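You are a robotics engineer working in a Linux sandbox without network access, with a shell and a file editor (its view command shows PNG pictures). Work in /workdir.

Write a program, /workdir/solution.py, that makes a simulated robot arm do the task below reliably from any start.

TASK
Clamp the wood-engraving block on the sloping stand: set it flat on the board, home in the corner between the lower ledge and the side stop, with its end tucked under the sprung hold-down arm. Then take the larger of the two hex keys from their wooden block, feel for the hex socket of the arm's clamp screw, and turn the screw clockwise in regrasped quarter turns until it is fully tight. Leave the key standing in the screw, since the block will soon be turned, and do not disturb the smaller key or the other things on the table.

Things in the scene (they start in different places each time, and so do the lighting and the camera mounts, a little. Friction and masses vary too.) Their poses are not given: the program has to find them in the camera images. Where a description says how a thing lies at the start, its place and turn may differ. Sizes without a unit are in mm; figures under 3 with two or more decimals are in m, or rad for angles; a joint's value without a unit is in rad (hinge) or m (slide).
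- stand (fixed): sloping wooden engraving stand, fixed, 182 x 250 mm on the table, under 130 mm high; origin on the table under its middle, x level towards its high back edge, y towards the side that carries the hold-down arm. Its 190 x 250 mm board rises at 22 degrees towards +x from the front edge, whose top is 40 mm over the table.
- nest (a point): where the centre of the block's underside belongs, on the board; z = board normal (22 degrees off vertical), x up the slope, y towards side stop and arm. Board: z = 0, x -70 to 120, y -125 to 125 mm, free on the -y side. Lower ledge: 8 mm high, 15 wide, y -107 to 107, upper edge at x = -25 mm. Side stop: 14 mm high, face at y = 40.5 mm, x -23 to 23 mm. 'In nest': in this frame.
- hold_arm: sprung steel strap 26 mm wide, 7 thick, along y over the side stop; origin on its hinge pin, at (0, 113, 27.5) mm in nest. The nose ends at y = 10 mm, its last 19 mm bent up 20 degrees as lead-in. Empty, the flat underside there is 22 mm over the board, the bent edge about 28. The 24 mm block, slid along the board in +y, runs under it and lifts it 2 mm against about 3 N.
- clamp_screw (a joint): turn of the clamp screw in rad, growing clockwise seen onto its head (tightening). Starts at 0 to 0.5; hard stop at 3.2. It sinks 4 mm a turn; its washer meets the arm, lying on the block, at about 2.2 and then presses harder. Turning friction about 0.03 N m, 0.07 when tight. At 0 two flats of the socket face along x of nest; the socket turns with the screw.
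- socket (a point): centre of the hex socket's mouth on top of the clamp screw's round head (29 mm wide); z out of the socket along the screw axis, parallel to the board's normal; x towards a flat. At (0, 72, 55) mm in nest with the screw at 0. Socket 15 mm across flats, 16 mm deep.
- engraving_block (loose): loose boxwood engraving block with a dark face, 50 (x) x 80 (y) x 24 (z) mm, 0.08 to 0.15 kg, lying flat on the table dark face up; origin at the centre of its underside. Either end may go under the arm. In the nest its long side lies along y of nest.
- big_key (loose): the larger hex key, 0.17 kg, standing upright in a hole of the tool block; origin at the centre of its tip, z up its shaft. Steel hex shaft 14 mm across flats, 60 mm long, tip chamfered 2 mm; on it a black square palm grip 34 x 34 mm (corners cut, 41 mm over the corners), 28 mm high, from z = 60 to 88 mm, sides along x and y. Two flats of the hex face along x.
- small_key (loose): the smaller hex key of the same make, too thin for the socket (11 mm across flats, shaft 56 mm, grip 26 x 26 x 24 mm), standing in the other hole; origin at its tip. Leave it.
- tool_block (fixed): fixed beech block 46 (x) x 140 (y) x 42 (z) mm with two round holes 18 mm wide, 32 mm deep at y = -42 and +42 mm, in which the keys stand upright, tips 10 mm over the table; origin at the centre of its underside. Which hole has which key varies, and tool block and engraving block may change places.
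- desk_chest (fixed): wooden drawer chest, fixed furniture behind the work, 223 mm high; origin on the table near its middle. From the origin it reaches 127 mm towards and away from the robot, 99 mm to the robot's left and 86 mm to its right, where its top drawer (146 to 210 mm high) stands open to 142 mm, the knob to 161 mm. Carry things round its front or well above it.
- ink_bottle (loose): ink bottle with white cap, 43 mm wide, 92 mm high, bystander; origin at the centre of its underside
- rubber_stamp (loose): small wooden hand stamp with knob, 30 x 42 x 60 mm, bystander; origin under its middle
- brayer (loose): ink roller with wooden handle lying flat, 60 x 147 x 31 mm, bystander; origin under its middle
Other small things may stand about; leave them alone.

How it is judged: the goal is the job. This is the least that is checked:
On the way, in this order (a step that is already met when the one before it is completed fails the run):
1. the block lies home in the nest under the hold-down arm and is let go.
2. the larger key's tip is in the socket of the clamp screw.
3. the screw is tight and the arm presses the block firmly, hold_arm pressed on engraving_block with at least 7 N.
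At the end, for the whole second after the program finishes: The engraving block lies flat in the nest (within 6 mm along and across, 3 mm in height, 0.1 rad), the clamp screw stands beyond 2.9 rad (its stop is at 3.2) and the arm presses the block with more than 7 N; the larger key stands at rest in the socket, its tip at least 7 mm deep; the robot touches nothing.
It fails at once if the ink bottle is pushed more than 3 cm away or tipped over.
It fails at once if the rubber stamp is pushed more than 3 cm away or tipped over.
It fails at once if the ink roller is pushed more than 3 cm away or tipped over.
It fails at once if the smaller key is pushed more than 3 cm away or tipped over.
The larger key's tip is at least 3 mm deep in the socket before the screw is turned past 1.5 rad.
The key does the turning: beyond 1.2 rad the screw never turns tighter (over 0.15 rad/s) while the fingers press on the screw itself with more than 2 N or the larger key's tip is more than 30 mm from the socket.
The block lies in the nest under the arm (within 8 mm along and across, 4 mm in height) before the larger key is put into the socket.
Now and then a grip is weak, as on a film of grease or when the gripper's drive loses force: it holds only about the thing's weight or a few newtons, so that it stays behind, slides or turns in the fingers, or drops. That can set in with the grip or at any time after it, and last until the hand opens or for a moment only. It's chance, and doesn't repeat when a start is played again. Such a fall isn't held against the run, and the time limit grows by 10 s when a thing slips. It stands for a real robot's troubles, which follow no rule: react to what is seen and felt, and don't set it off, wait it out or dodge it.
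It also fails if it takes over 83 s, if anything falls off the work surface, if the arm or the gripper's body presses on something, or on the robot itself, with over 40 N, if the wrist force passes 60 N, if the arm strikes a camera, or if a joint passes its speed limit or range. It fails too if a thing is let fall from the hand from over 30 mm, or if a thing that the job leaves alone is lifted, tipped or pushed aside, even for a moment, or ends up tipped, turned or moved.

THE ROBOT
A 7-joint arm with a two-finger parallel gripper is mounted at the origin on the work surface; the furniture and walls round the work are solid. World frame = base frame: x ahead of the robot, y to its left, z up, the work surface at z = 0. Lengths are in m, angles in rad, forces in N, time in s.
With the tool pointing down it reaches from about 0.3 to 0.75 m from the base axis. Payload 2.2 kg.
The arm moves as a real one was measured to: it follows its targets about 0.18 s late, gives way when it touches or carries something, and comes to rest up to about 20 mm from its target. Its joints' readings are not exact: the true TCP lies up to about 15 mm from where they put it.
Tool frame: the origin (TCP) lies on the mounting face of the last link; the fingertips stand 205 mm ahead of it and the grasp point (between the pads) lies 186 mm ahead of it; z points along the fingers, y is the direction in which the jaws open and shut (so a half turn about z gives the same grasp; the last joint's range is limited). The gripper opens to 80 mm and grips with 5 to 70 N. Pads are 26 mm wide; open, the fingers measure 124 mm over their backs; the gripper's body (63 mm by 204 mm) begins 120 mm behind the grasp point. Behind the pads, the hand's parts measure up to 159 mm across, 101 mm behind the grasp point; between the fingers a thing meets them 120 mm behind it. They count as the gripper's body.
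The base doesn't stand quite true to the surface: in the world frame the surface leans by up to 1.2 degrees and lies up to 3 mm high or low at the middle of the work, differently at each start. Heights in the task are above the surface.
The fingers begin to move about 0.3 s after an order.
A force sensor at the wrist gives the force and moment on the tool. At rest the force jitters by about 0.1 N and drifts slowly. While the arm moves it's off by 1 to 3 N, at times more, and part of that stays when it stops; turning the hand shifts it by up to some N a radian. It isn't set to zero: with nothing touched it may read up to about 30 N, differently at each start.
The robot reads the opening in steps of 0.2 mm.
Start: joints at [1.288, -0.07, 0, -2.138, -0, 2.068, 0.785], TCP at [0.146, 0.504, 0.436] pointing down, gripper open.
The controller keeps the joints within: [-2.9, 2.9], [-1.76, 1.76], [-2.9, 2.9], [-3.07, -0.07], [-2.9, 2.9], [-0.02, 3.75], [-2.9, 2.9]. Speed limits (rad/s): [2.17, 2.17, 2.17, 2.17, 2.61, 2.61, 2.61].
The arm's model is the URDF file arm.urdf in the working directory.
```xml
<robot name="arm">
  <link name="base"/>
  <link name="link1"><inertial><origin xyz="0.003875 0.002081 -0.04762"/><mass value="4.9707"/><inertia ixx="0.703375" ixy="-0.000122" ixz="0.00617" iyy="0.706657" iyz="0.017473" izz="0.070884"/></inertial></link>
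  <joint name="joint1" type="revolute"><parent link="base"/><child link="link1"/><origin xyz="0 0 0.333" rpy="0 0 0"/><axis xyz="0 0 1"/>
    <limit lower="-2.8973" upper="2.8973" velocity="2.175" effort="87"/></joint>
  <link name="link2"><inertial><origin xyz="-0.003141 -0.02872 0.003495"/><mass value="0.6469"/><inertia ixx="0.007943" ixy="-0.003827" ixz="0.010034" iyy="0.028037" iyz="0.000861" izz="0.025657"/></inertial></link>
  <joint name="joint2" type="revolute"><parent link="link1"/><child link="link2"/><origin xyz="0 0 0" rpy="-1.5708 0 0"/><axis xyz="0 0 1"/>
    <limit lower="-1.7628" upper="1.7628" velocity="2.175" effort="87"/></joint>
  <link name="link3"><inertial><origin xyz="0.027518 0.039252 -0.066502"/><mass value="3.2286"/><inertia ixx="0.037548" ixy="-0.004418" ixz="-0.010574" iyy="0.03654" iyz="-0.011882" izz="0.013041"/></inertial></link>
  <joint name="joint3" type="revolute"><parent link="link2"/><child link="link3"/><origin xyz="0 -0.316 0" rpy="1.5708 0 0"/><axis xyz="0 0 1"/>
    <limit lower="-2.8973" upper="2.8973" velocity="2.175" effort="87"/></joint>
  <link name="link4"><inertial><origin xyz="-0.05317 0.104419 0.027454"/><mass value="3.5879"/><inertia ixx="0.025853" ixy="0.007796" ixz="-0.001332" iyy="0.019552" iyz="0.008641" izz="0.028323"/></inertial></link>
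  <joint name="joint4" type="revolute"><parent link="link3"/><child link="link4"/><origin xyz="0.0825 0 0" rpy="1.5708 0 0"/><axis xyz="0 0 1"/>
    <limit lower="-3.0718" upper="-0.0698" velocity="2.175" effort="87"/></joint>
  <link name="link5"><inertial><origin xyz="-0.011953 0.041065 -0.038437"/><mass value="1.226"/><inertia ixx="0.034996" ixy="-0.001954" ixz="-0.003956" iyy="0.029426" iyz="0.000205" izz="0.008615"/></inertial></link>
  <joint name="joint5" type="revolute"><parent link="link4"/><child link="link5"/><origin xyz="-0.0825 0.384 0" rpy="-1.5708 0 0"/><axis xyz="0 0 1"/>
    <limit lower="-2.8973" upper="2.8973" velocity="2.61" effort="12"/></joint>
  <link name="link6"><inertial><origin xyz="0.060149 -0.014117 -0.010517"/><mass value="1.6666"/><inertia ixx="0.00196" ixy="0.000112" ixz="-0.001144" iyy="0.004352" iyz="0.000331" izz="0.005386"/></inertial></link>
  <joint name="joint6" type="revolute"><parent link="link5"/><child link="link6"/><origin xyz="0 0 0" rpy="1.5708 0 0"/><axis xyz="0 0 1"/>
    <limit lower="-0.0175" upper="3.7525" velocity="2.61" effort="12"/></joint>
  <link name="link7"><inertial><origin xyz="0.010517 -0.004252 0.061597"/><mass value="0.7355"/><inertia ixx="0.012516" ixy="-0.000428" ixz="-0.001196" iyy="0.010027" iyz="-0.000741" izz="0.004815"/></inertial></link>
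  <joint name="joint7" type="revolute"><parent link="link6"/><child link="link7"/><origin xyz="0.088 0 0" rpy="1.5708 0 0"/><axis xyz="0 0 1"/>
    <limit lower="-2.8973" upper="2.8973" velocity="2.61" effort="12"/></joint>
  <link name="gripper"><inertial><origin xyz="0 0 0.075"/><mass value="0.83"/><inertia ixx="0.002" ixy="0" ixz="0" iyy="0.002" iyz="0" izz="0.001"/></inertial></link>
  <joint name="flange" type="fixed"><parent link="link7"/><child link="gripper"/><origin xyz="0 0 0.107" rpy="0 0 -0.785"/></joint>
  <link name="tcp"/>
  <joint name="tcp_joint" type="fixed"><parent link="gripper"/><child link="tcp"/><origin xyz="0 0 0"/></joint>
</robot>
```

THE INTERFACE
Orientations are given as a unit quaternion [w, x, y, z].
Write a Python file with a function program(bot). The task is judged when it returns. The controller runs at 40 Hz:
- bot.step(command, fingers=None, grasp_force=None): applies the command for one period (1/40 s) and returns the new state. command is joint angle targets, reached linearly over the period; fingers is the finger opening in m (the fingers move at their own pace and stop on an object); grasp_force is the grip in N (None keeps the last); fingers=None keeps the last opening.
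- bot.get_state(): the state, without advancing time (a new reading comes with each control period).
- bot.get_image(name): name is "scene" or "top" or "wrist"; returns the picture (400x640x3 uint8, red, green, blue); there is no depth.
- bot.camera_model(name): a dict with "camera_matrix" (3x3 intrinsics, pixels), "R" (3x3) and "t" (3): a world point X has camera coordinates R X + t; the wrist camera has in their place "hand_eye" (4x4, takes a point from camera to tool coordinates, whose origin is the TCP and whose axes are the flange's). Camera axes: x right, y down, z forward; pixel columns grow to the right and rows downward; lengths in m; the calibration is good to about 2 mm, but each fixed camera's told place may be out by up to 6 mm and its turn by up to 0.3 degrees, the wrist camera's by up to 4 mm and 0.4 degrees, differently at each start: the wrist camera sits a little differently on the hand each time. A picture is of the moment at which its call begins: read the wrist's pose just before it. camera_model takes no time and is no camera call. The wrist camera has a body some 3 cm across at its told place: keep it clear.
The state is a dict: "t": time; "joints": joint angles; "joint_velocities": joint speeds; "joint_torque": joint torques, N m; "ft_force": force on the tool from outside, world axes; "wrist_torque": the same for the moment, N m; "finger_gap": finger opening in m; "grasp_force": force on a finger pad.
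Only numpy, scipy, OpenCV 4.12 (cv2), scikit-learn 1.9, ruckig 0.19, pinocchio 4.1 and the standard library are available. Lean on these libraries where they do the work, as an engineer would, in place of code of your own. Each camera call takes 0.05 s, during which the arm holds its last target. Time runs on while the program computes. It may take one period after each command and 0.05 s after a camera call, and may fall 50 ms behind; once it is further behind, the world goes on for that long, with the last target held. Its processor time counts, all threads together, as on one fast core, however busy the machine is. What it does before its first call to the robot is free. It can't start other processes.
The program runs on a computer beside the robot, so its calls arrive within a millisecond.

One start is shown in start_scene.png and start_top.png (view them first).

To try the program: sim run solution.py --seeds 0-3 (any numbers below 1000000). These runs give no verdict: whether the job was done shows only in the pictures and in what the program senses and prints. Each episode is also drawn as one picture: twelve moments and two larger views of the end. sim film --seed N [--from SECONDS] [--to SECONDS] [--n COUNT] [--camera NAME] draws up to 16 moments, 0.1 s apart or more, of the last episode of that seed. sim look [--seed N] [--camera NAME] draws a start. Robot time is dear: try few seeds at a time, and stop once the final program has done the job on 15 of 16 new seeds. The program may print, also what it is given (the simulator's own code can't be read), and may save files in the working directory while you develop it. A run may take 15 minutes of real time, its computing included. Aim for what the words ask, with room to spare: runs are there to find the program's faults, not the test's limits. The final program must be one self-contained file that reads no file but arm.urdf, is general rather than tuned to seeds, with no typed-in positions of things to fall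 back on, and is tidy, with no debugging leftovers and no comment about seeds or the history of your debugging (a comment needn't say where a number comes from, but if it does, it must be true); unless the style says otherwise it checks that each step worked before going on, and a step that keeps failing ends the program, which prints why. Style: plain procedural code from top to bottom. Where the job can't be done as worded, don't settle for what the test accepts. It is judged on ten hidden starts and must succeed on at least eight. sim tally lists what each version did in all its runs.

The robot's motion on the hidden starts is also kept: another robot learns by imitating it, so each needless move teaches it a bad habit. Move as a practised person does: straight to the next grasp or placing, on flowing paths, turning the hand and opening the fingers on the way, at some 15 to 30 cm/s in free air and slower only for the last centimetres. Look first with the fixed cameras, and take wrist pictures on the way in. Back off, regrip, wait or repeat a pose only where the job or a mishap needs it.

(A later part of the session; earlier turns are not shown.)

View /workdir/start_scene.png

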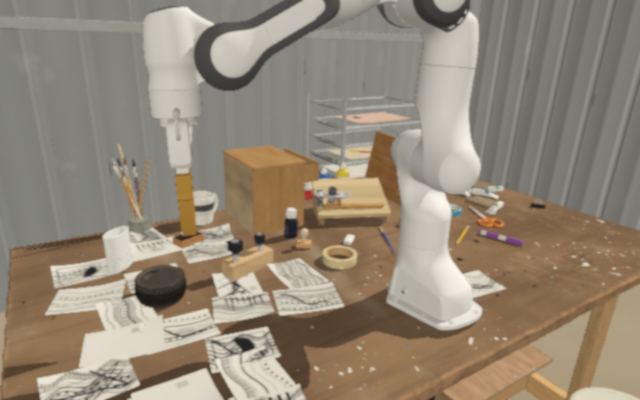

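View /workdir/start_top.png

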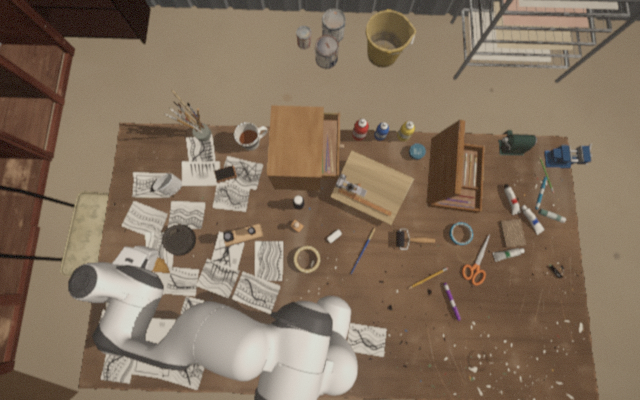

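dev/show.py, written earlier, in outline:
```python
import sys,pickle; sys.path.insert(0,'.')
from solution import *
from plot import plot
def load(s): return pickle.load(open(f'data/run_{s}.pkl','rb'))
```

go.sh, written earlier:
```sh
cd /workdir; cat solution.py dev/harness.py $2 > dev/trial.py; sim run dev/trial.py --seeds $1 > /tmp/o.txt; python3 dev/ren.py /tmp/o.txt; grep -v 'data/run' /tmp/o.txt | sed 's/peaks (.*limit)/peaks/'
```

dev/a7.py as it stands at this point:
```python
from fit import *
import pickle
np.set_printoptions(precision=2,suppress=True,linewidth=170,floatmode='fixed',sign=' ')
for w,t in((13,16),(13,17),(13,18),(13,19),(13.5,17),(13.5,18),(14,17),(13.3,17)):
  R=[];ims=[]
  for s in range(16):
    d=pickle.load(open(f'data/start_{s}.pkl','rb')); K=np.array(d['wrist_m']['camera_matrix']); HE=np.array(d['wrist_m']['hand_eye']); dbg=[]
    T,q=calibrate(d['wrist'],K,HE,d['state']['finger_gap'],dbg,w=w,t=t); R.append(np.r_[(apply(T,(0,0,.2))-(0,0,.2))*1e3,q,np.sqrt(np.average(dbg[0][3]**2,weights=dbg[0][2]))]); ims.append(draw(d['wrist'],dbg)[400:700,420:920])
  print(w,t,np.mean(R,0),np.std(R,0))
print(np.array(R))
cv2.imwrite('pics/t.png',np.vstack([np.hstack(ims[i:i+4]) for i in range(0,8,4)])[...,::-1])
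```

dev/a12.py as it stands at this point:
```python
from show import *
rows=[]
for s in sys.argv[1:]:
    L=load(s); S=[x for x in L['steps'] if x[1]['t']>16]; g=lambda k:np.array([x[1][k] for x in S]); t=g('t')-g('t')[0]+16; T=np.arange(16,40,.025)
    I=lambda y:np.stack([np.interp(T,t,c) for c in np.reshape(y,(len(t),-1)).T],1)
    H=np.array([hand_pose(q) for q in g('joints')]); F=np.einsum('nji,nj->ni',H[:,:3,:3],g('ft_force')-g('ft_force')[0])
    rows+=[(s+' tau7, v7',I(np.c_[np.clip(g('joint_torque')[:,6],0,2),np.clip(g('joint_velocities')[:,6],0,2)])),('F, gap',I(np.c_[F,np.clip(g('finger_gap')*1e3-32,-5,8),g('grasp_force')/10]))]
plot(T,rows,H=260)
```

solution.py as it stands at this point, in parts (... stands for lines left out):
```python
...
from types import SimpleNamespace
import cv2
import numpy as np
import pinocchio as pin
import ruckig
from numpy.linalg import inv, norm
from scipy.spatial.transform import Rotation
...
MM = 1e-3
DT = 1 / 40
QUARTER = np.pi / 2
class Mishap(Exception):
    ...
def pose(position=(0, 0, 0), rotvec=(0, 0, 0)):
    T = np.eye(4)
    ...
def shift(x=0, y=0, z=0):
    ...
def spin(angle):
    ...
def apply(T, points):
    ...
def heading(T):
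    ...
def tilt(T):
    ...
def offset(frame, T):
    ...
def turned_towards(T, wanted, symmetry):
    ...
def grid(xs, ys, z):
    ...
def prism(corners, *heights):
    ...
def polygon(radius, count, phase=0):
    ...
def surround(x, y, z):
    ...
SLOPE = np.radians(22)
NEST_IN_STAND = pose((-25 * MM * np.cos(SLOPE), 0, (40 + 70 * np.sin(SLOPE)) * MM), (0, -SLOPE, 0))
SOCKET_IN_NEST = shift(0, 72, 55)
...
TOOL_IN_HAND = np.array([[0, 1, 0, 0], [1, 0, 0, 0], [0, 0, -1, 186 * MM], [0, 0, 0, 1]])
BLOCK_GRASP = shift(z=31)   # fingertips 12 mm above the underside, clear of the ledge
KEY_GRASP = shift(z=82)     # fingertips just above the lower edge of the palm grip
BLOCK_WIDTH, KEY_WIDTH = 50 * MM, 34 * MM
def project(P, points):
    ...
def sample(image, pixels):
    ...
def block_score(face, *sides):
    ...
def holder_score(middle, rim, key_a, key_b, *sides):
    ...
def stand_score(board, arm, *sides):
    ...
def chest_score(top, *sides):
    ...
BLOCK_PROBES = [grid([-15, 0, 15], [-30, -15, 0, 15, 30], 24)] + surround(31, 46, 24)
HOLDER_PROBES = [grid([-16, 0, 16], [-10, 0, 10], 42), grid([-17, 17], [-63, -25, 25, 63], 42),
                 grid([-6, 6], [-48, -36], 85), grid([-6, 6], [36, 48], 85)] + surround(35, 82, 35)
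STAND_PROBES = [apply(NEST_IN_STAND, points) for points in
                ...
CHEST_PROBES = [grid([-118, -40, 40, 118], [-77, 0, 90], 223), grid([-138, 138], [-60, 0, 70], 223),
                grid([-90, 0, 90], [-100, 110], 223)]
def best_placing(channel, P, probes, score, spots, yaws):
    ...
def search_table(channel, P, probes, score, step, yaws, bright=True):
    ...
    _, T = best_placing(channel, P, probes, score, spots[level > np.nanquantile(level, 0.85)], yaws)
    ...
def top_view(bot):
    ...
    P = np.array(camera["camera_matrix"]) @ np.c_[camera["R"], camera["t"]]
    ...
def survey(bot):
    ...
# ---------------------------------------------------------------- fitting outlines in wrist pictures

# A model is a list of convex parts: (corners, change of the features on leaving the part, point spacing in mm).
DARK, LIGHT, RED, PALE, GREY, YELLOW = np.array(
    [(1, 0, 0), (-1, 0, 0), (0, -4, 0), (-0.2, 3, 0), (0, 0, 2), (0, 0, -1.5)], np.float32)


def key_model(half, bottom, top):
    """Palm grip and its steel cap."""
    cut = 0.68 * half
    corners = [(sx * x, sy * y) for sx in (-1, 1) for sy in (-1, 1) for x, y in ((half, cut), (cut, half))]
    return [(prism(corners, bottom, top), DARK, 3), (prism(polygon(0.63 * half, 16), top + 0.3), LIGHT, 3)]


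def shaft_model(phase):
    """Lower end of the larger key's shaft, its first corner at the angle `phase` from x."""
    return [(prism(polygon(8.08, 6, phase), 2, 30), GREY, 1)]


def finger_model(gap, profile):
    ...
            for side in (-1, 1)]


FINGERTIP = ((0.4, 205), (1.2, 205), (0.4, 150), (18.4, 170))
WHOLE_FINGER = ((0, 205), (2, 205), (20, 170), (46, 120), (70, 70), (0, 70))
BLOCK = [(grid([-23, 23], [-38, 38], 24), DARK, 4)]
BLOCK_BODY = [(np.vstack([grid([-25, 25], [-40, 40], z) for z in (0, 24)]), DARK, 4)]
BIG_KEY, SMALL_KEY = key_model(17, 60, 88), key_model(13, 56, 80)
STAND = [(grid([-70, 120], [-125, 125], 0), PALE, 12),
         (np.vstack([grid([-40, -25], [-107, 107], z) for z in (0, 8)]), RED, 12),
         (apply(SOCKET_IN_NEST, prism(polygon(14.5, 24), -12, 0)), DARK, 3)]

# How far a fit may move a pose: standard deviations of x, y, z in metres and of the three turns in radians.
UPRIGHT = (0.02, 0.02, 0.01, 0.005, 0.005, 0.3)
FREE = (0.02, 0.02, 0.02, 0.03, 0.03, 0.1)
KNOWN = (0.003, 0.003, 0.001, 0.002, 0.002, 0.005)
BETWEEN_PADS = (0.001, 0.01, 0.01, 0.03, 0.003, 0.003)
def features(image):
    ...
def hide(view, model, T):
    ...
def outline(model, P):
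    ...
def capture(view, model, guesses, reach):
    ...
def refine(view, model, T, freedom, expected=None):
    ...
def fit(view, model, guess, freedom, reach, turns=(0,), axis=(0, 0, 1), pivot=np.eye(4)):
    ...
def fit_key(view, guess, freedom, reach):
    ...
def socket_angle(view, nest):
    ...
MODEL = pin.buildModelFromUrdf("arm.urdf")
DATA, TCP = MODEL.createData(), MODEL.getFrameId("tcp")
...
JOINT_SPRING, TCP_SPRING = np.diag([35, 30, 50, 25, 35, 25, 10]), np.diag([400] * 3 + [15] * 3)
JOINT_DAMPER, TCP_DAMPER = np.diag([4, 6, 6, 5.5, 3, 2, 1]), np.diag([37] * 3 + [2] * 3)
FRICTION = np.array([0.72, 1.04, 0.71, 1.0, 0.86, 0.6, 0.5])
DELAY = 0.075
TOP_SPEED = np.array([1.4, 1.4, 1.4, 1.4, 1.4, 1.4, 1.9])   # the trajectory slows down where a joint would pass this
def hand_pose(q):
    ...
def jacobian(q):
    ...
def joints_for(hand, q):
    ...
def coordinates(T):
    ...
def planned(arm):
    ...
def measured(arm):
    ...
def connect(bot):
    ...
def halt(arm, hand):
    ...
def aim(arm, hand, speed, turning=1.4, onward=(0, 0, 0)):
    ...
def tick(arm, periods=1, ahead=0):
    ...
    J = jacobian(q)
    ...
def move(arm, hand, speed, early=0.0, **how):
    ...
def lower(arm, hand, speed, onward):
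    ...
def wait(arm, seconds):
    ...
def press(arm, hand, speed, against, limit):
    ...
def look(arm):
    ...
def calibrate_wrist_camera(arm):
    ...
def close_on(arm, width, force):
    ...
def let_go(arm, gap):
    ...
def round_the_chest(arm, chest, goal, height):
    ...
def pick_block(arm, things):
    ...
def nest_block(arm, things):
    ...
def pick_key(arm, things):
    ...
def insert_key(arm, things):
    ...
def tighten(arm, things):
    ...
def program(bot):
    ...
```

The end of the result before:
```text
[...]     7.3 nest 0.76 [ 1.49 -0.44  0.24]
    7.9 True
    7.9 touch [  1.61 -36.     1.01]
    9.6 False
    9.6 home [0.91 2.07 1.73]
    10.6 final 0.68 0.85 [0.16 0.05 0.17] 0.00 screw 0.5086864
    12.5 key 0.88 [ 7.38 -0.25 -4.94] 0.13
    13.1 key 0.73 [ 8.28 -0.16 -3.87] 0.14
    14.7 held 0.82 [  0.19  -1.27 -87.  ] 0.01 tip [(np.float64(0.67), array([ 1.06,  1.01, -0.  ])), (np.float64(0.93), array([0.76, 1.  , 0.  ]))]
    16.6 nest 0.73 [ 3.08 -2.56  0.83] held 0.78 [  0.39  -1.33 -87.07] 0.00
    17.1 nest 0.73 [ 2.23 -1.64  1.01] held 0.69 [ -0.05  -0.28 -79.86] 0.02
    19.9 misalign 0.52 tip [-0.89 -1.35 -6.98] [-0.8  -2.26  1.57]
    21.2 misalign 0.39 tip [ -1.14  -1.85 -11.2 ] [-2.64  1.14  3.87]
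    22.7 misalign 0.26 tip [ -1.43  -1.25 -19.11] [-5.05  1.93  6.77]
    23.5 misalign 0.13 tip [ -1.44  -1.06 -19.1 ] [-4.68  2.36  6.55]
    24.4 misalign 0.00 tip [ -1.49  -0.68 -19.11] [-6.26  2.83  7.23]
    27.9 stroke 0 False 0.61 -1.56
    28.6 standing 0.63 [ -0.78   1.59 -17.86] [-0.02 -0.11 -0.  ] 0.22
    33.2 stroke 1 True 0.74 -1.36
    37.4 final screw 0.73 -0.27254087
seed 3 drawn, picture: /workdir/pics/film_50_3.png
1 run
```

```bash
cd /workdir; cat > dev/head.py <<'E'
from show import *
def heads(s,ks=None):
    L=load(s); ims=[]; K=np.array(L['wrist_m']['camera_matrix'])
    f=[f for f in L['fits'] if len(f[2])==3 and f[6] is not None]; f0=f[0]; E=inv(K)@f0[1]@f0[6]; N=f[4][4]
    for k,(n,st,img) in enumerate(L['pics']):
        if k<6 or k in(7,8,9,10) or (ks and k not in ks): continue
        H=hand_pose(st['joints']); P=K@E@inv(H); v=SimpleNamespace(features=features(img),P=P); hide(v,finger_model(st['finger_gap'],WHOLE_FINGER),H@TOOL_IN_HAND)
        Nk,q=fit(v,STAND,N,KNOWN,6)
        x,y=np.meshgrid(np.arange(-18,18,.12),-np.arange(-18,18,.12))
        p=cv2.remap(img,project(P,apply(Nk@SOCKET_IN_NEST,np.stack([x,y,0*x-1],-1)*MM)).astype(np.float32),None,cv2.INTER_CUBIC)
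        p=np.clip((p.astype(float)-40)*1.8,0,255).astype(np.uint8)
        for a in np.pi/6-.058+np.arange(6)*np.pi/3: cv2.line(p,(int(150+130*np.cos(a)),int(150-130*np.sin(a))),(int(150+148*np.cos(a)),int(150-148*np.sin(a))),(255,0,0),2)
        cv2.putText(p,'%d %.1f'%(k,st['t']),(3,16),0,.55,(0,255,0),2); ims.append(p)
    ims+=[ims[0]*0]*(-len(ims)%6); cv2.imwrite('pics/t.png',np.vstack([np.hstack(ims[i:i+6]) for i in range(0,len(ims),6)])[...,::-1])
if __name__=='__main__': heads(sys.argv[1])
E
python3 dev/head.py 11
```

View /workdir/pics/t.png

View /workdir/pics/p.png

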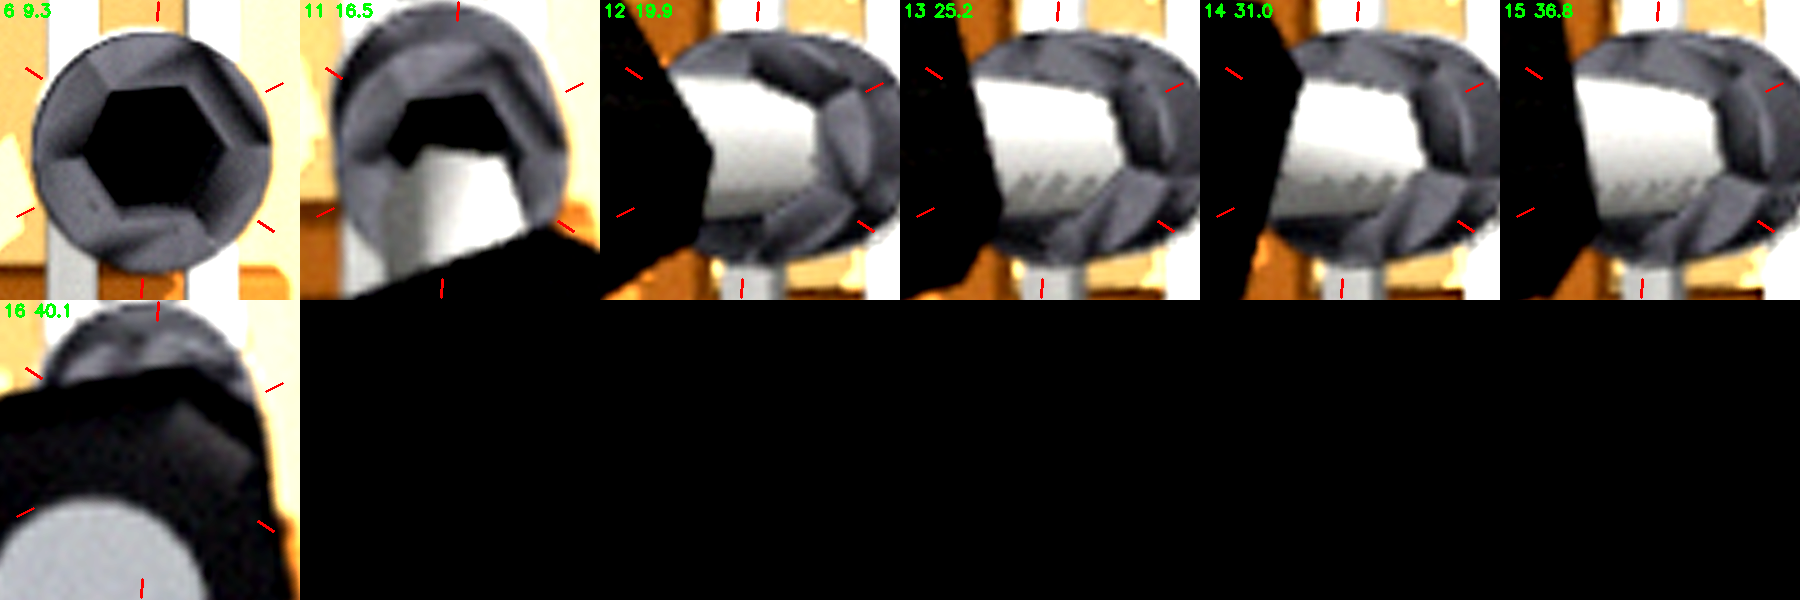

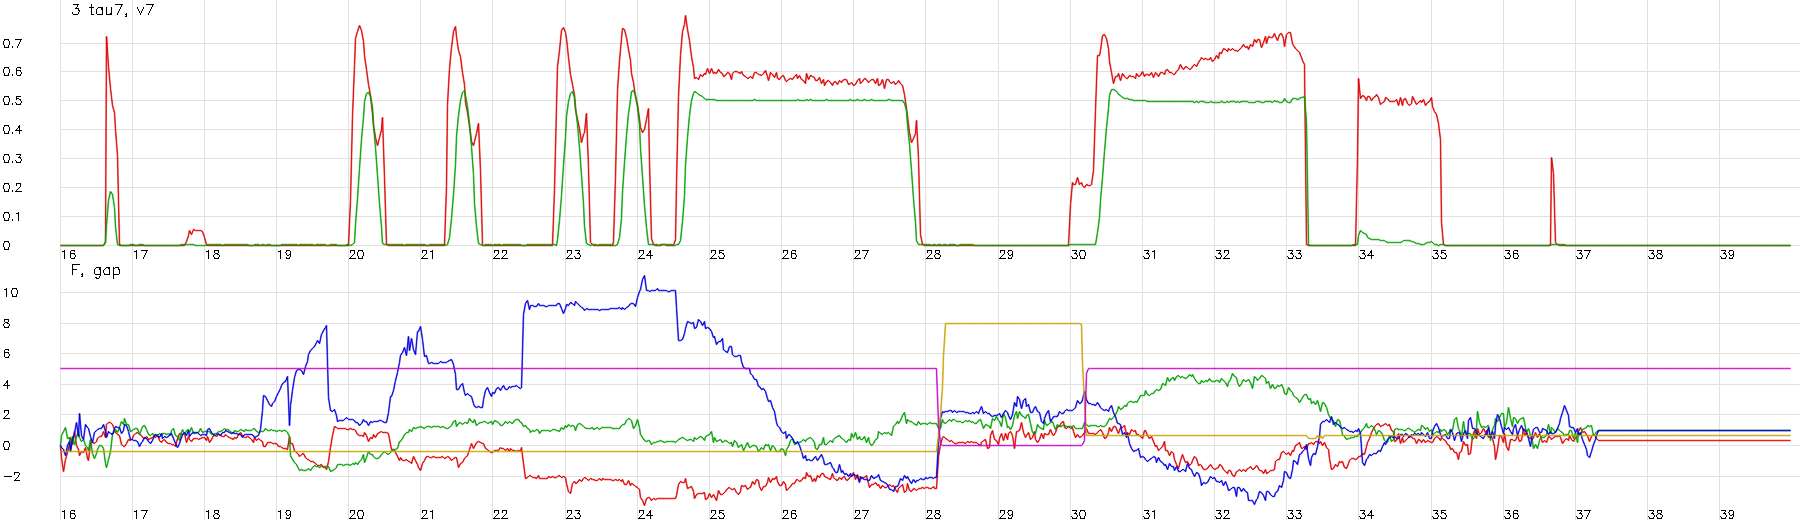

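```bash
cd /workdir; cat > dev/a9.py <<'E'
from show import *
np.set_printoptions(precision=2,suppress=True,linewidth=170,floatmode='fixed',sign=' ')
L=load(3); F=L['fits']; K=np.array(L['wrist_m']['camera_matrix']); f0=[f for f in F if f[6] is not None][0]; E=inv(K)@f0[1]@f0[6]
def V(k):
    n,st,img=L['pics'][k]; v=SimpleNamespace(features=features(img),P=K@E); hide(v,finger_model(st['finger_gap'],WHOLE_FINGER),TOOL_IN_HAND); return v
def grip(b,half=17,cut=11.6):
    oc=lambda h,c:[(sx*x,sy*y) for sx in(-1,1) for sy in(-1,1) for x,y in((h,c),(c,h))]
    return [(np.vstack([prism(oc(half,cut),60+b,88-b),prism(oc(half-b,cut-b*.4),60,88)]) if b else prism(oc(half,cut),60,88),DARK,2)]
Z=(.002,.02,.02,.001,.001,.1)
for k in (9,10,11,12,17):
    v=V(k); G=shift(0,0,-79); print(k,L['pics'][k][1]['t'])
    for b in (0,1,2):
        T,q=fit(v,grip(b),G,Z,9); print('  grip',b,offset(np.eye(4),T),'%.2f'%q)
    for r in (10.2,10.5,10.75):
        T,q=fit(v,[(prism(polygon(r,24),88.3),LIGHT,2)],G,Z,9); print('  cap',r,offset(np.eye(4),T),'%.2f'%q)
ims=[cv2.resize((255*(load(s)['pics'][k][2][y:y+110,x:x+110]/255.)**.5).astype(np.uint8),None,fx=5,fy=5,interpolation=cv2.INTER_CUBIC) for s,k,x,y in((11,13,280,210),(11,8,280,170),(3,9,285,190))]
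cv2.imwrite('pics/t.png',np.hstack(ims)[...,::-1])
E
python3 dev/a9.py
```

View /workdir/pics/t.png

```text
9 14.625
  grip 0 [  0.44  -1.68 -87.10] 0.99
  grip 1 [  0.22  -0.23 -83.76] 0.99
  grip 2 [ -0.12   1.19 -80.47] 0.96
  cap 10.2 [ -0.49   5.00 -72.37] 0.97
  cap 10.5 [ -0.23   2.79 -76.73] 0.97
  cap 10.75 [  0.00   0.93 -80.33] 0.97
10 16.5
  grip 0 [  0.58  -1.68 -87.08] 0.97
  grip 1 [  0.36  -0.31 -83.89] 0.97
  grip 2 [  0.11   1.16 -80.52] 0.95
  cap 10.2 [ -0.52   5.04 -72.25] 0.96
  cap 10.5 [ -0.25   2.82 -76.61] 0.96
  cap 10.75 [ -0.04   0.98 -80.20] 0.96
11 17.0
  grip 0 [ -1.06   3.25 -72.59] 0.80
  grip 1 [ -1.20   4.68 -69.35] 0.77
  grip 2 [ -0.22   0.81 -81.64] 0.65
  cap 10.2 [ -0.54   5.07 -72.26] 0.97
  cap 10.5 [ -0.29   2.89 -76.54] 0.97
  cap 10.75 [ -0.06   1.04 -80.17] 0.97
12 17.875
  grip 0 [  0.22  -1.49 -86.60] 0.87
  grip 1 [ -0.25  -0.03 -83.28] 0.88
  grip 2 [ -0.40   1.33 -80.11] 0.87
  cap 10.2 [ -0.55   5.09 -72.22] 0.97
  cap 10.5 [ -0.29   2.82 -76.66] 0.97
  cap 10.75 [ -0.07   1.01 -80.21] 0.97
17 24.4
  grip 0 [  0.40  -1.62 -86.94] 0.89
  grip 1 [  0.11  -0.15 -83.58] 0.88
  grip 2 [ -0.11   1.29 -80.23] 0.86
  cap 10.2 [ -0.44   4.55 -73.12] 0.96
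  cap 10.5 [ -0.16   2.25 -77.63] 0.95
  cap 10.75 [  0.06   0.46 -81.13] 0.96
```

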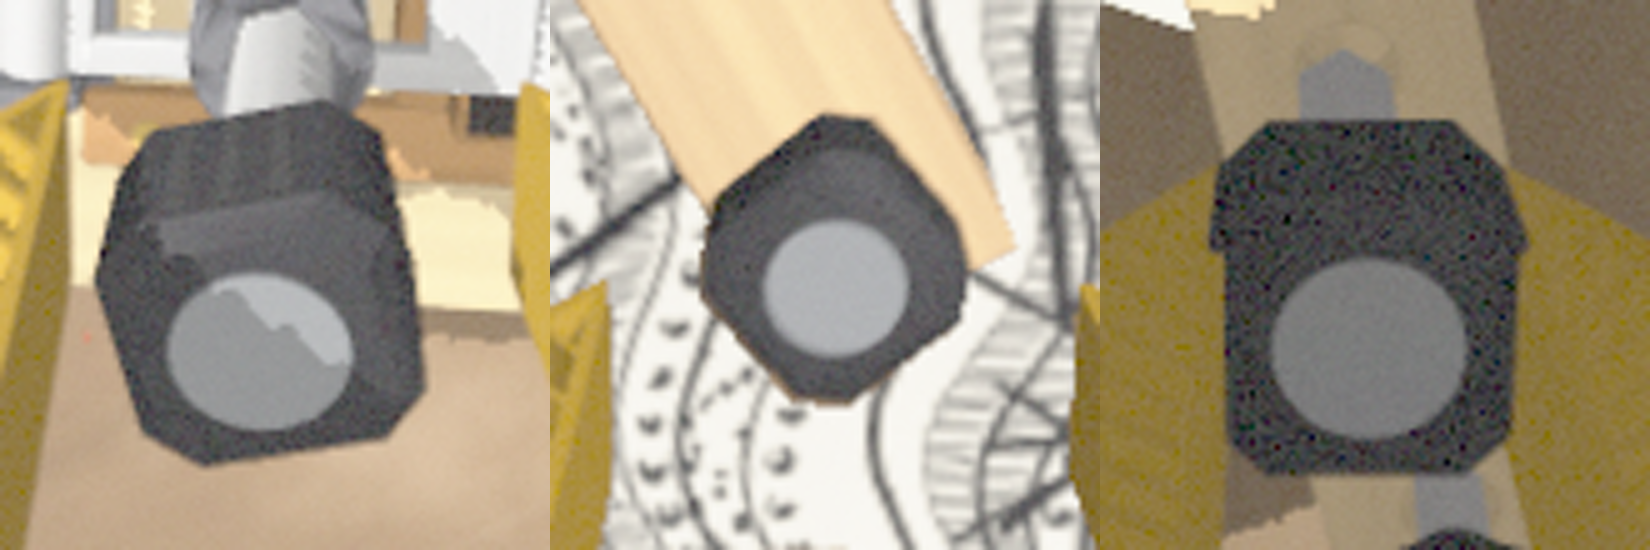

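```bash
cd /workdir; python3 - <<'E'
s=open('solution.py').read()
i=s.index('def key_model(');j=s.index('def shaft_model')
s=s[:i]+'''def key_model():
    """The larger key's bevelled palm grip and its steel cap."""
    def section(half, cut):
        return [(sx * x, sy * y) for sx in (-1, 1) for sy in (-1, 1) for x, y in ((half, cut), (cut, half))]
    grip = np.vstack([prism(section(17, 11.6), 63, 85), prism(section(14, 10.4), 60, 88)])
    return [(grip, DARK, 3), (prism(polygon(10.5, 24), 88.3), LIGHT, 3)]


'''+s[j:]
s=s.replace("BIG_KEY, SMALL_KEY = key_model(17, 60, 88), key_model(13, 56, 80)","BIG_KEY = key_model()")
open('solution.py','w').write(s)
E
cat > dev/x2.py <<'E'
_tt=turned_towards
def turned_towards(T,w,s): return _tt(T,-0.35 if s==np.pi/3 else w,s)
def tighten(arm,things):
    start=measured(arm); halt(arm,start); socket=things.nest@SOCKET_IN_NEST
    for stroke,(w,ang,side,down) in enumerate(((1.2,QUARTER,0,0),(.5,QUARTER,0,0),(.15,1.05,0,0),(.5,QUARTER,25,0),(1.8,QUARTER,0,0),(.5,QUARTER,0,20))):
        base=pose(socket[:3,:3]@np.array([-side,0,-down])*MM)@start
        if side or down: move(arm,base,.05)
        aim(arm,base@spin(-ang),.05,turning=w); n=0
        while arm.remaining>0:
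            tick(arm); n+=1
            if stroke==1 and n%10==0 or stroke in(2,) and n%45==0: look(arm)
        move(arm,start@spin(-QUARTER if stroke!=2 else -ang),.05)
        let_go(arm,58*MM); view=look(arm); print('stroke',stroke,len(_L['pics'])-1)
        key,seen=fit_key(view,socket@shift(z=-17)@pose(rotvec=(0,-.1,0))@spin(heading(inv(socket)@view.hand)),(.002,.002,.004,.1,.1,.3),18)
        print('standing',seen,offset(socket,key),pin.log3((inv(socket)@key@spin(-heading(inv(socket)@key)))[:3,:3]),heading(inv(view.hand)@key))
        start=turned_towards(start@spin(heading(inv(start)@key)),-.3,QUARTER)
        move(arm,start,.05,early=.3,turning=1.8); close_on(arm,KEY_WIDTH,50)
E
sed -i 's/T=np.arange(16,40,.025)/T=np.arange(16,max(t[-1],30) if len(sys.argv)==2 else 36,.025)/' dev/a12.py
bash dev/go.sh 11 dev/x2.py; python3 dev/head.py 11; python3 dev/a12.py 11
```

View /workdir/pics/t.png

View /workdir/pics/p.png

```text
seed 11: ran (56.55 s, 0.12 s of it while the program computed)
  peaks: {'wrist_N': 25.82, 'joint_speed': 0.72}
  printed:
    1.4 block 0.95 [ 18.62 -22.57 -13.11]
    2.2 block 0.92 [ 13.4  -12.06  -5.27]
    5.5 held 0.95 [ -0.2   0.8 -28.5] 0.02
    5.5 nest 0.46 [14.72  3.87 -2.1 ]
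    6.2 nest 0.70 [11.81  5.18 -3.92]
    6.8 True
    6.8 touch [  1.53 -36.47   1.86]
    8.5 False
    8.5 home [-2.04  2.09  1.77]
    9.4 final 0.60 0.84 [ 0.35 -0.43  0.72] 0.00 screw 0.48341158
    11.5 key 0.53 [19.29 -7.   -5.23] 0.52
    12.3 key 0.88 [17.69 -9.29 -6.89] 0.51
    13.9 held 0.87 [ -0.17   0.46 -77.64] 0.02 tip [(np.float64(0.61), array([ 1.2 , -0.83,  0.  ])), (np.float64(0.94), array([ 0.79, -0.48,  0.  ]))]
    16.4 nest 0.70 [ 6.52 -1.45  0.36] held 0.87 [ -0.15   0.22 -78.06] 0.02
    16.8 nest 0.77 [ 5.33 -1.56 -0.31] held 0.93 [ -0.2    0.79 -77.74] 0.01
    17.9 True
    17.9 tip [ -1.46   0.81 -17.45]
    20.3 stroke 0 12
    20.3 standing 0.89 [ -1.3    0.02 -17.11] [-0.   -0.11  0.  ] 0.20
    26.4 stroke 1 23
    26.4 standing 0.87 [ -1.19   0.12 -17.44] [-0.01 -0.11  0.  ] 0.45
    35.4 stroke 2 29
    35.4 standing 0.92 [ -1.27  -0.14 -17.42] [-0.04 -0.11  0.  ] 0.01
    42.6 stroke 3 30
    42.6 standing 0.87 [ -1.65   0.23 -13.63] [-0.01  0.02 -0.  ] 0.00
    46.5 stroke 4 31
    46.5 standing 0.93 [ -1.39   0.06 -17.55] [-0.03 -0.11  0.  ] -0.01
    53.5 stroke 5 32
    53.5 standing 0.88 [ -1.75   0.05 -17.75] [-0.01 -0.   -0.  ] 0.06
seed 11 drawn, picture: /workdir/pics/film_51_11.png
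1 run
```

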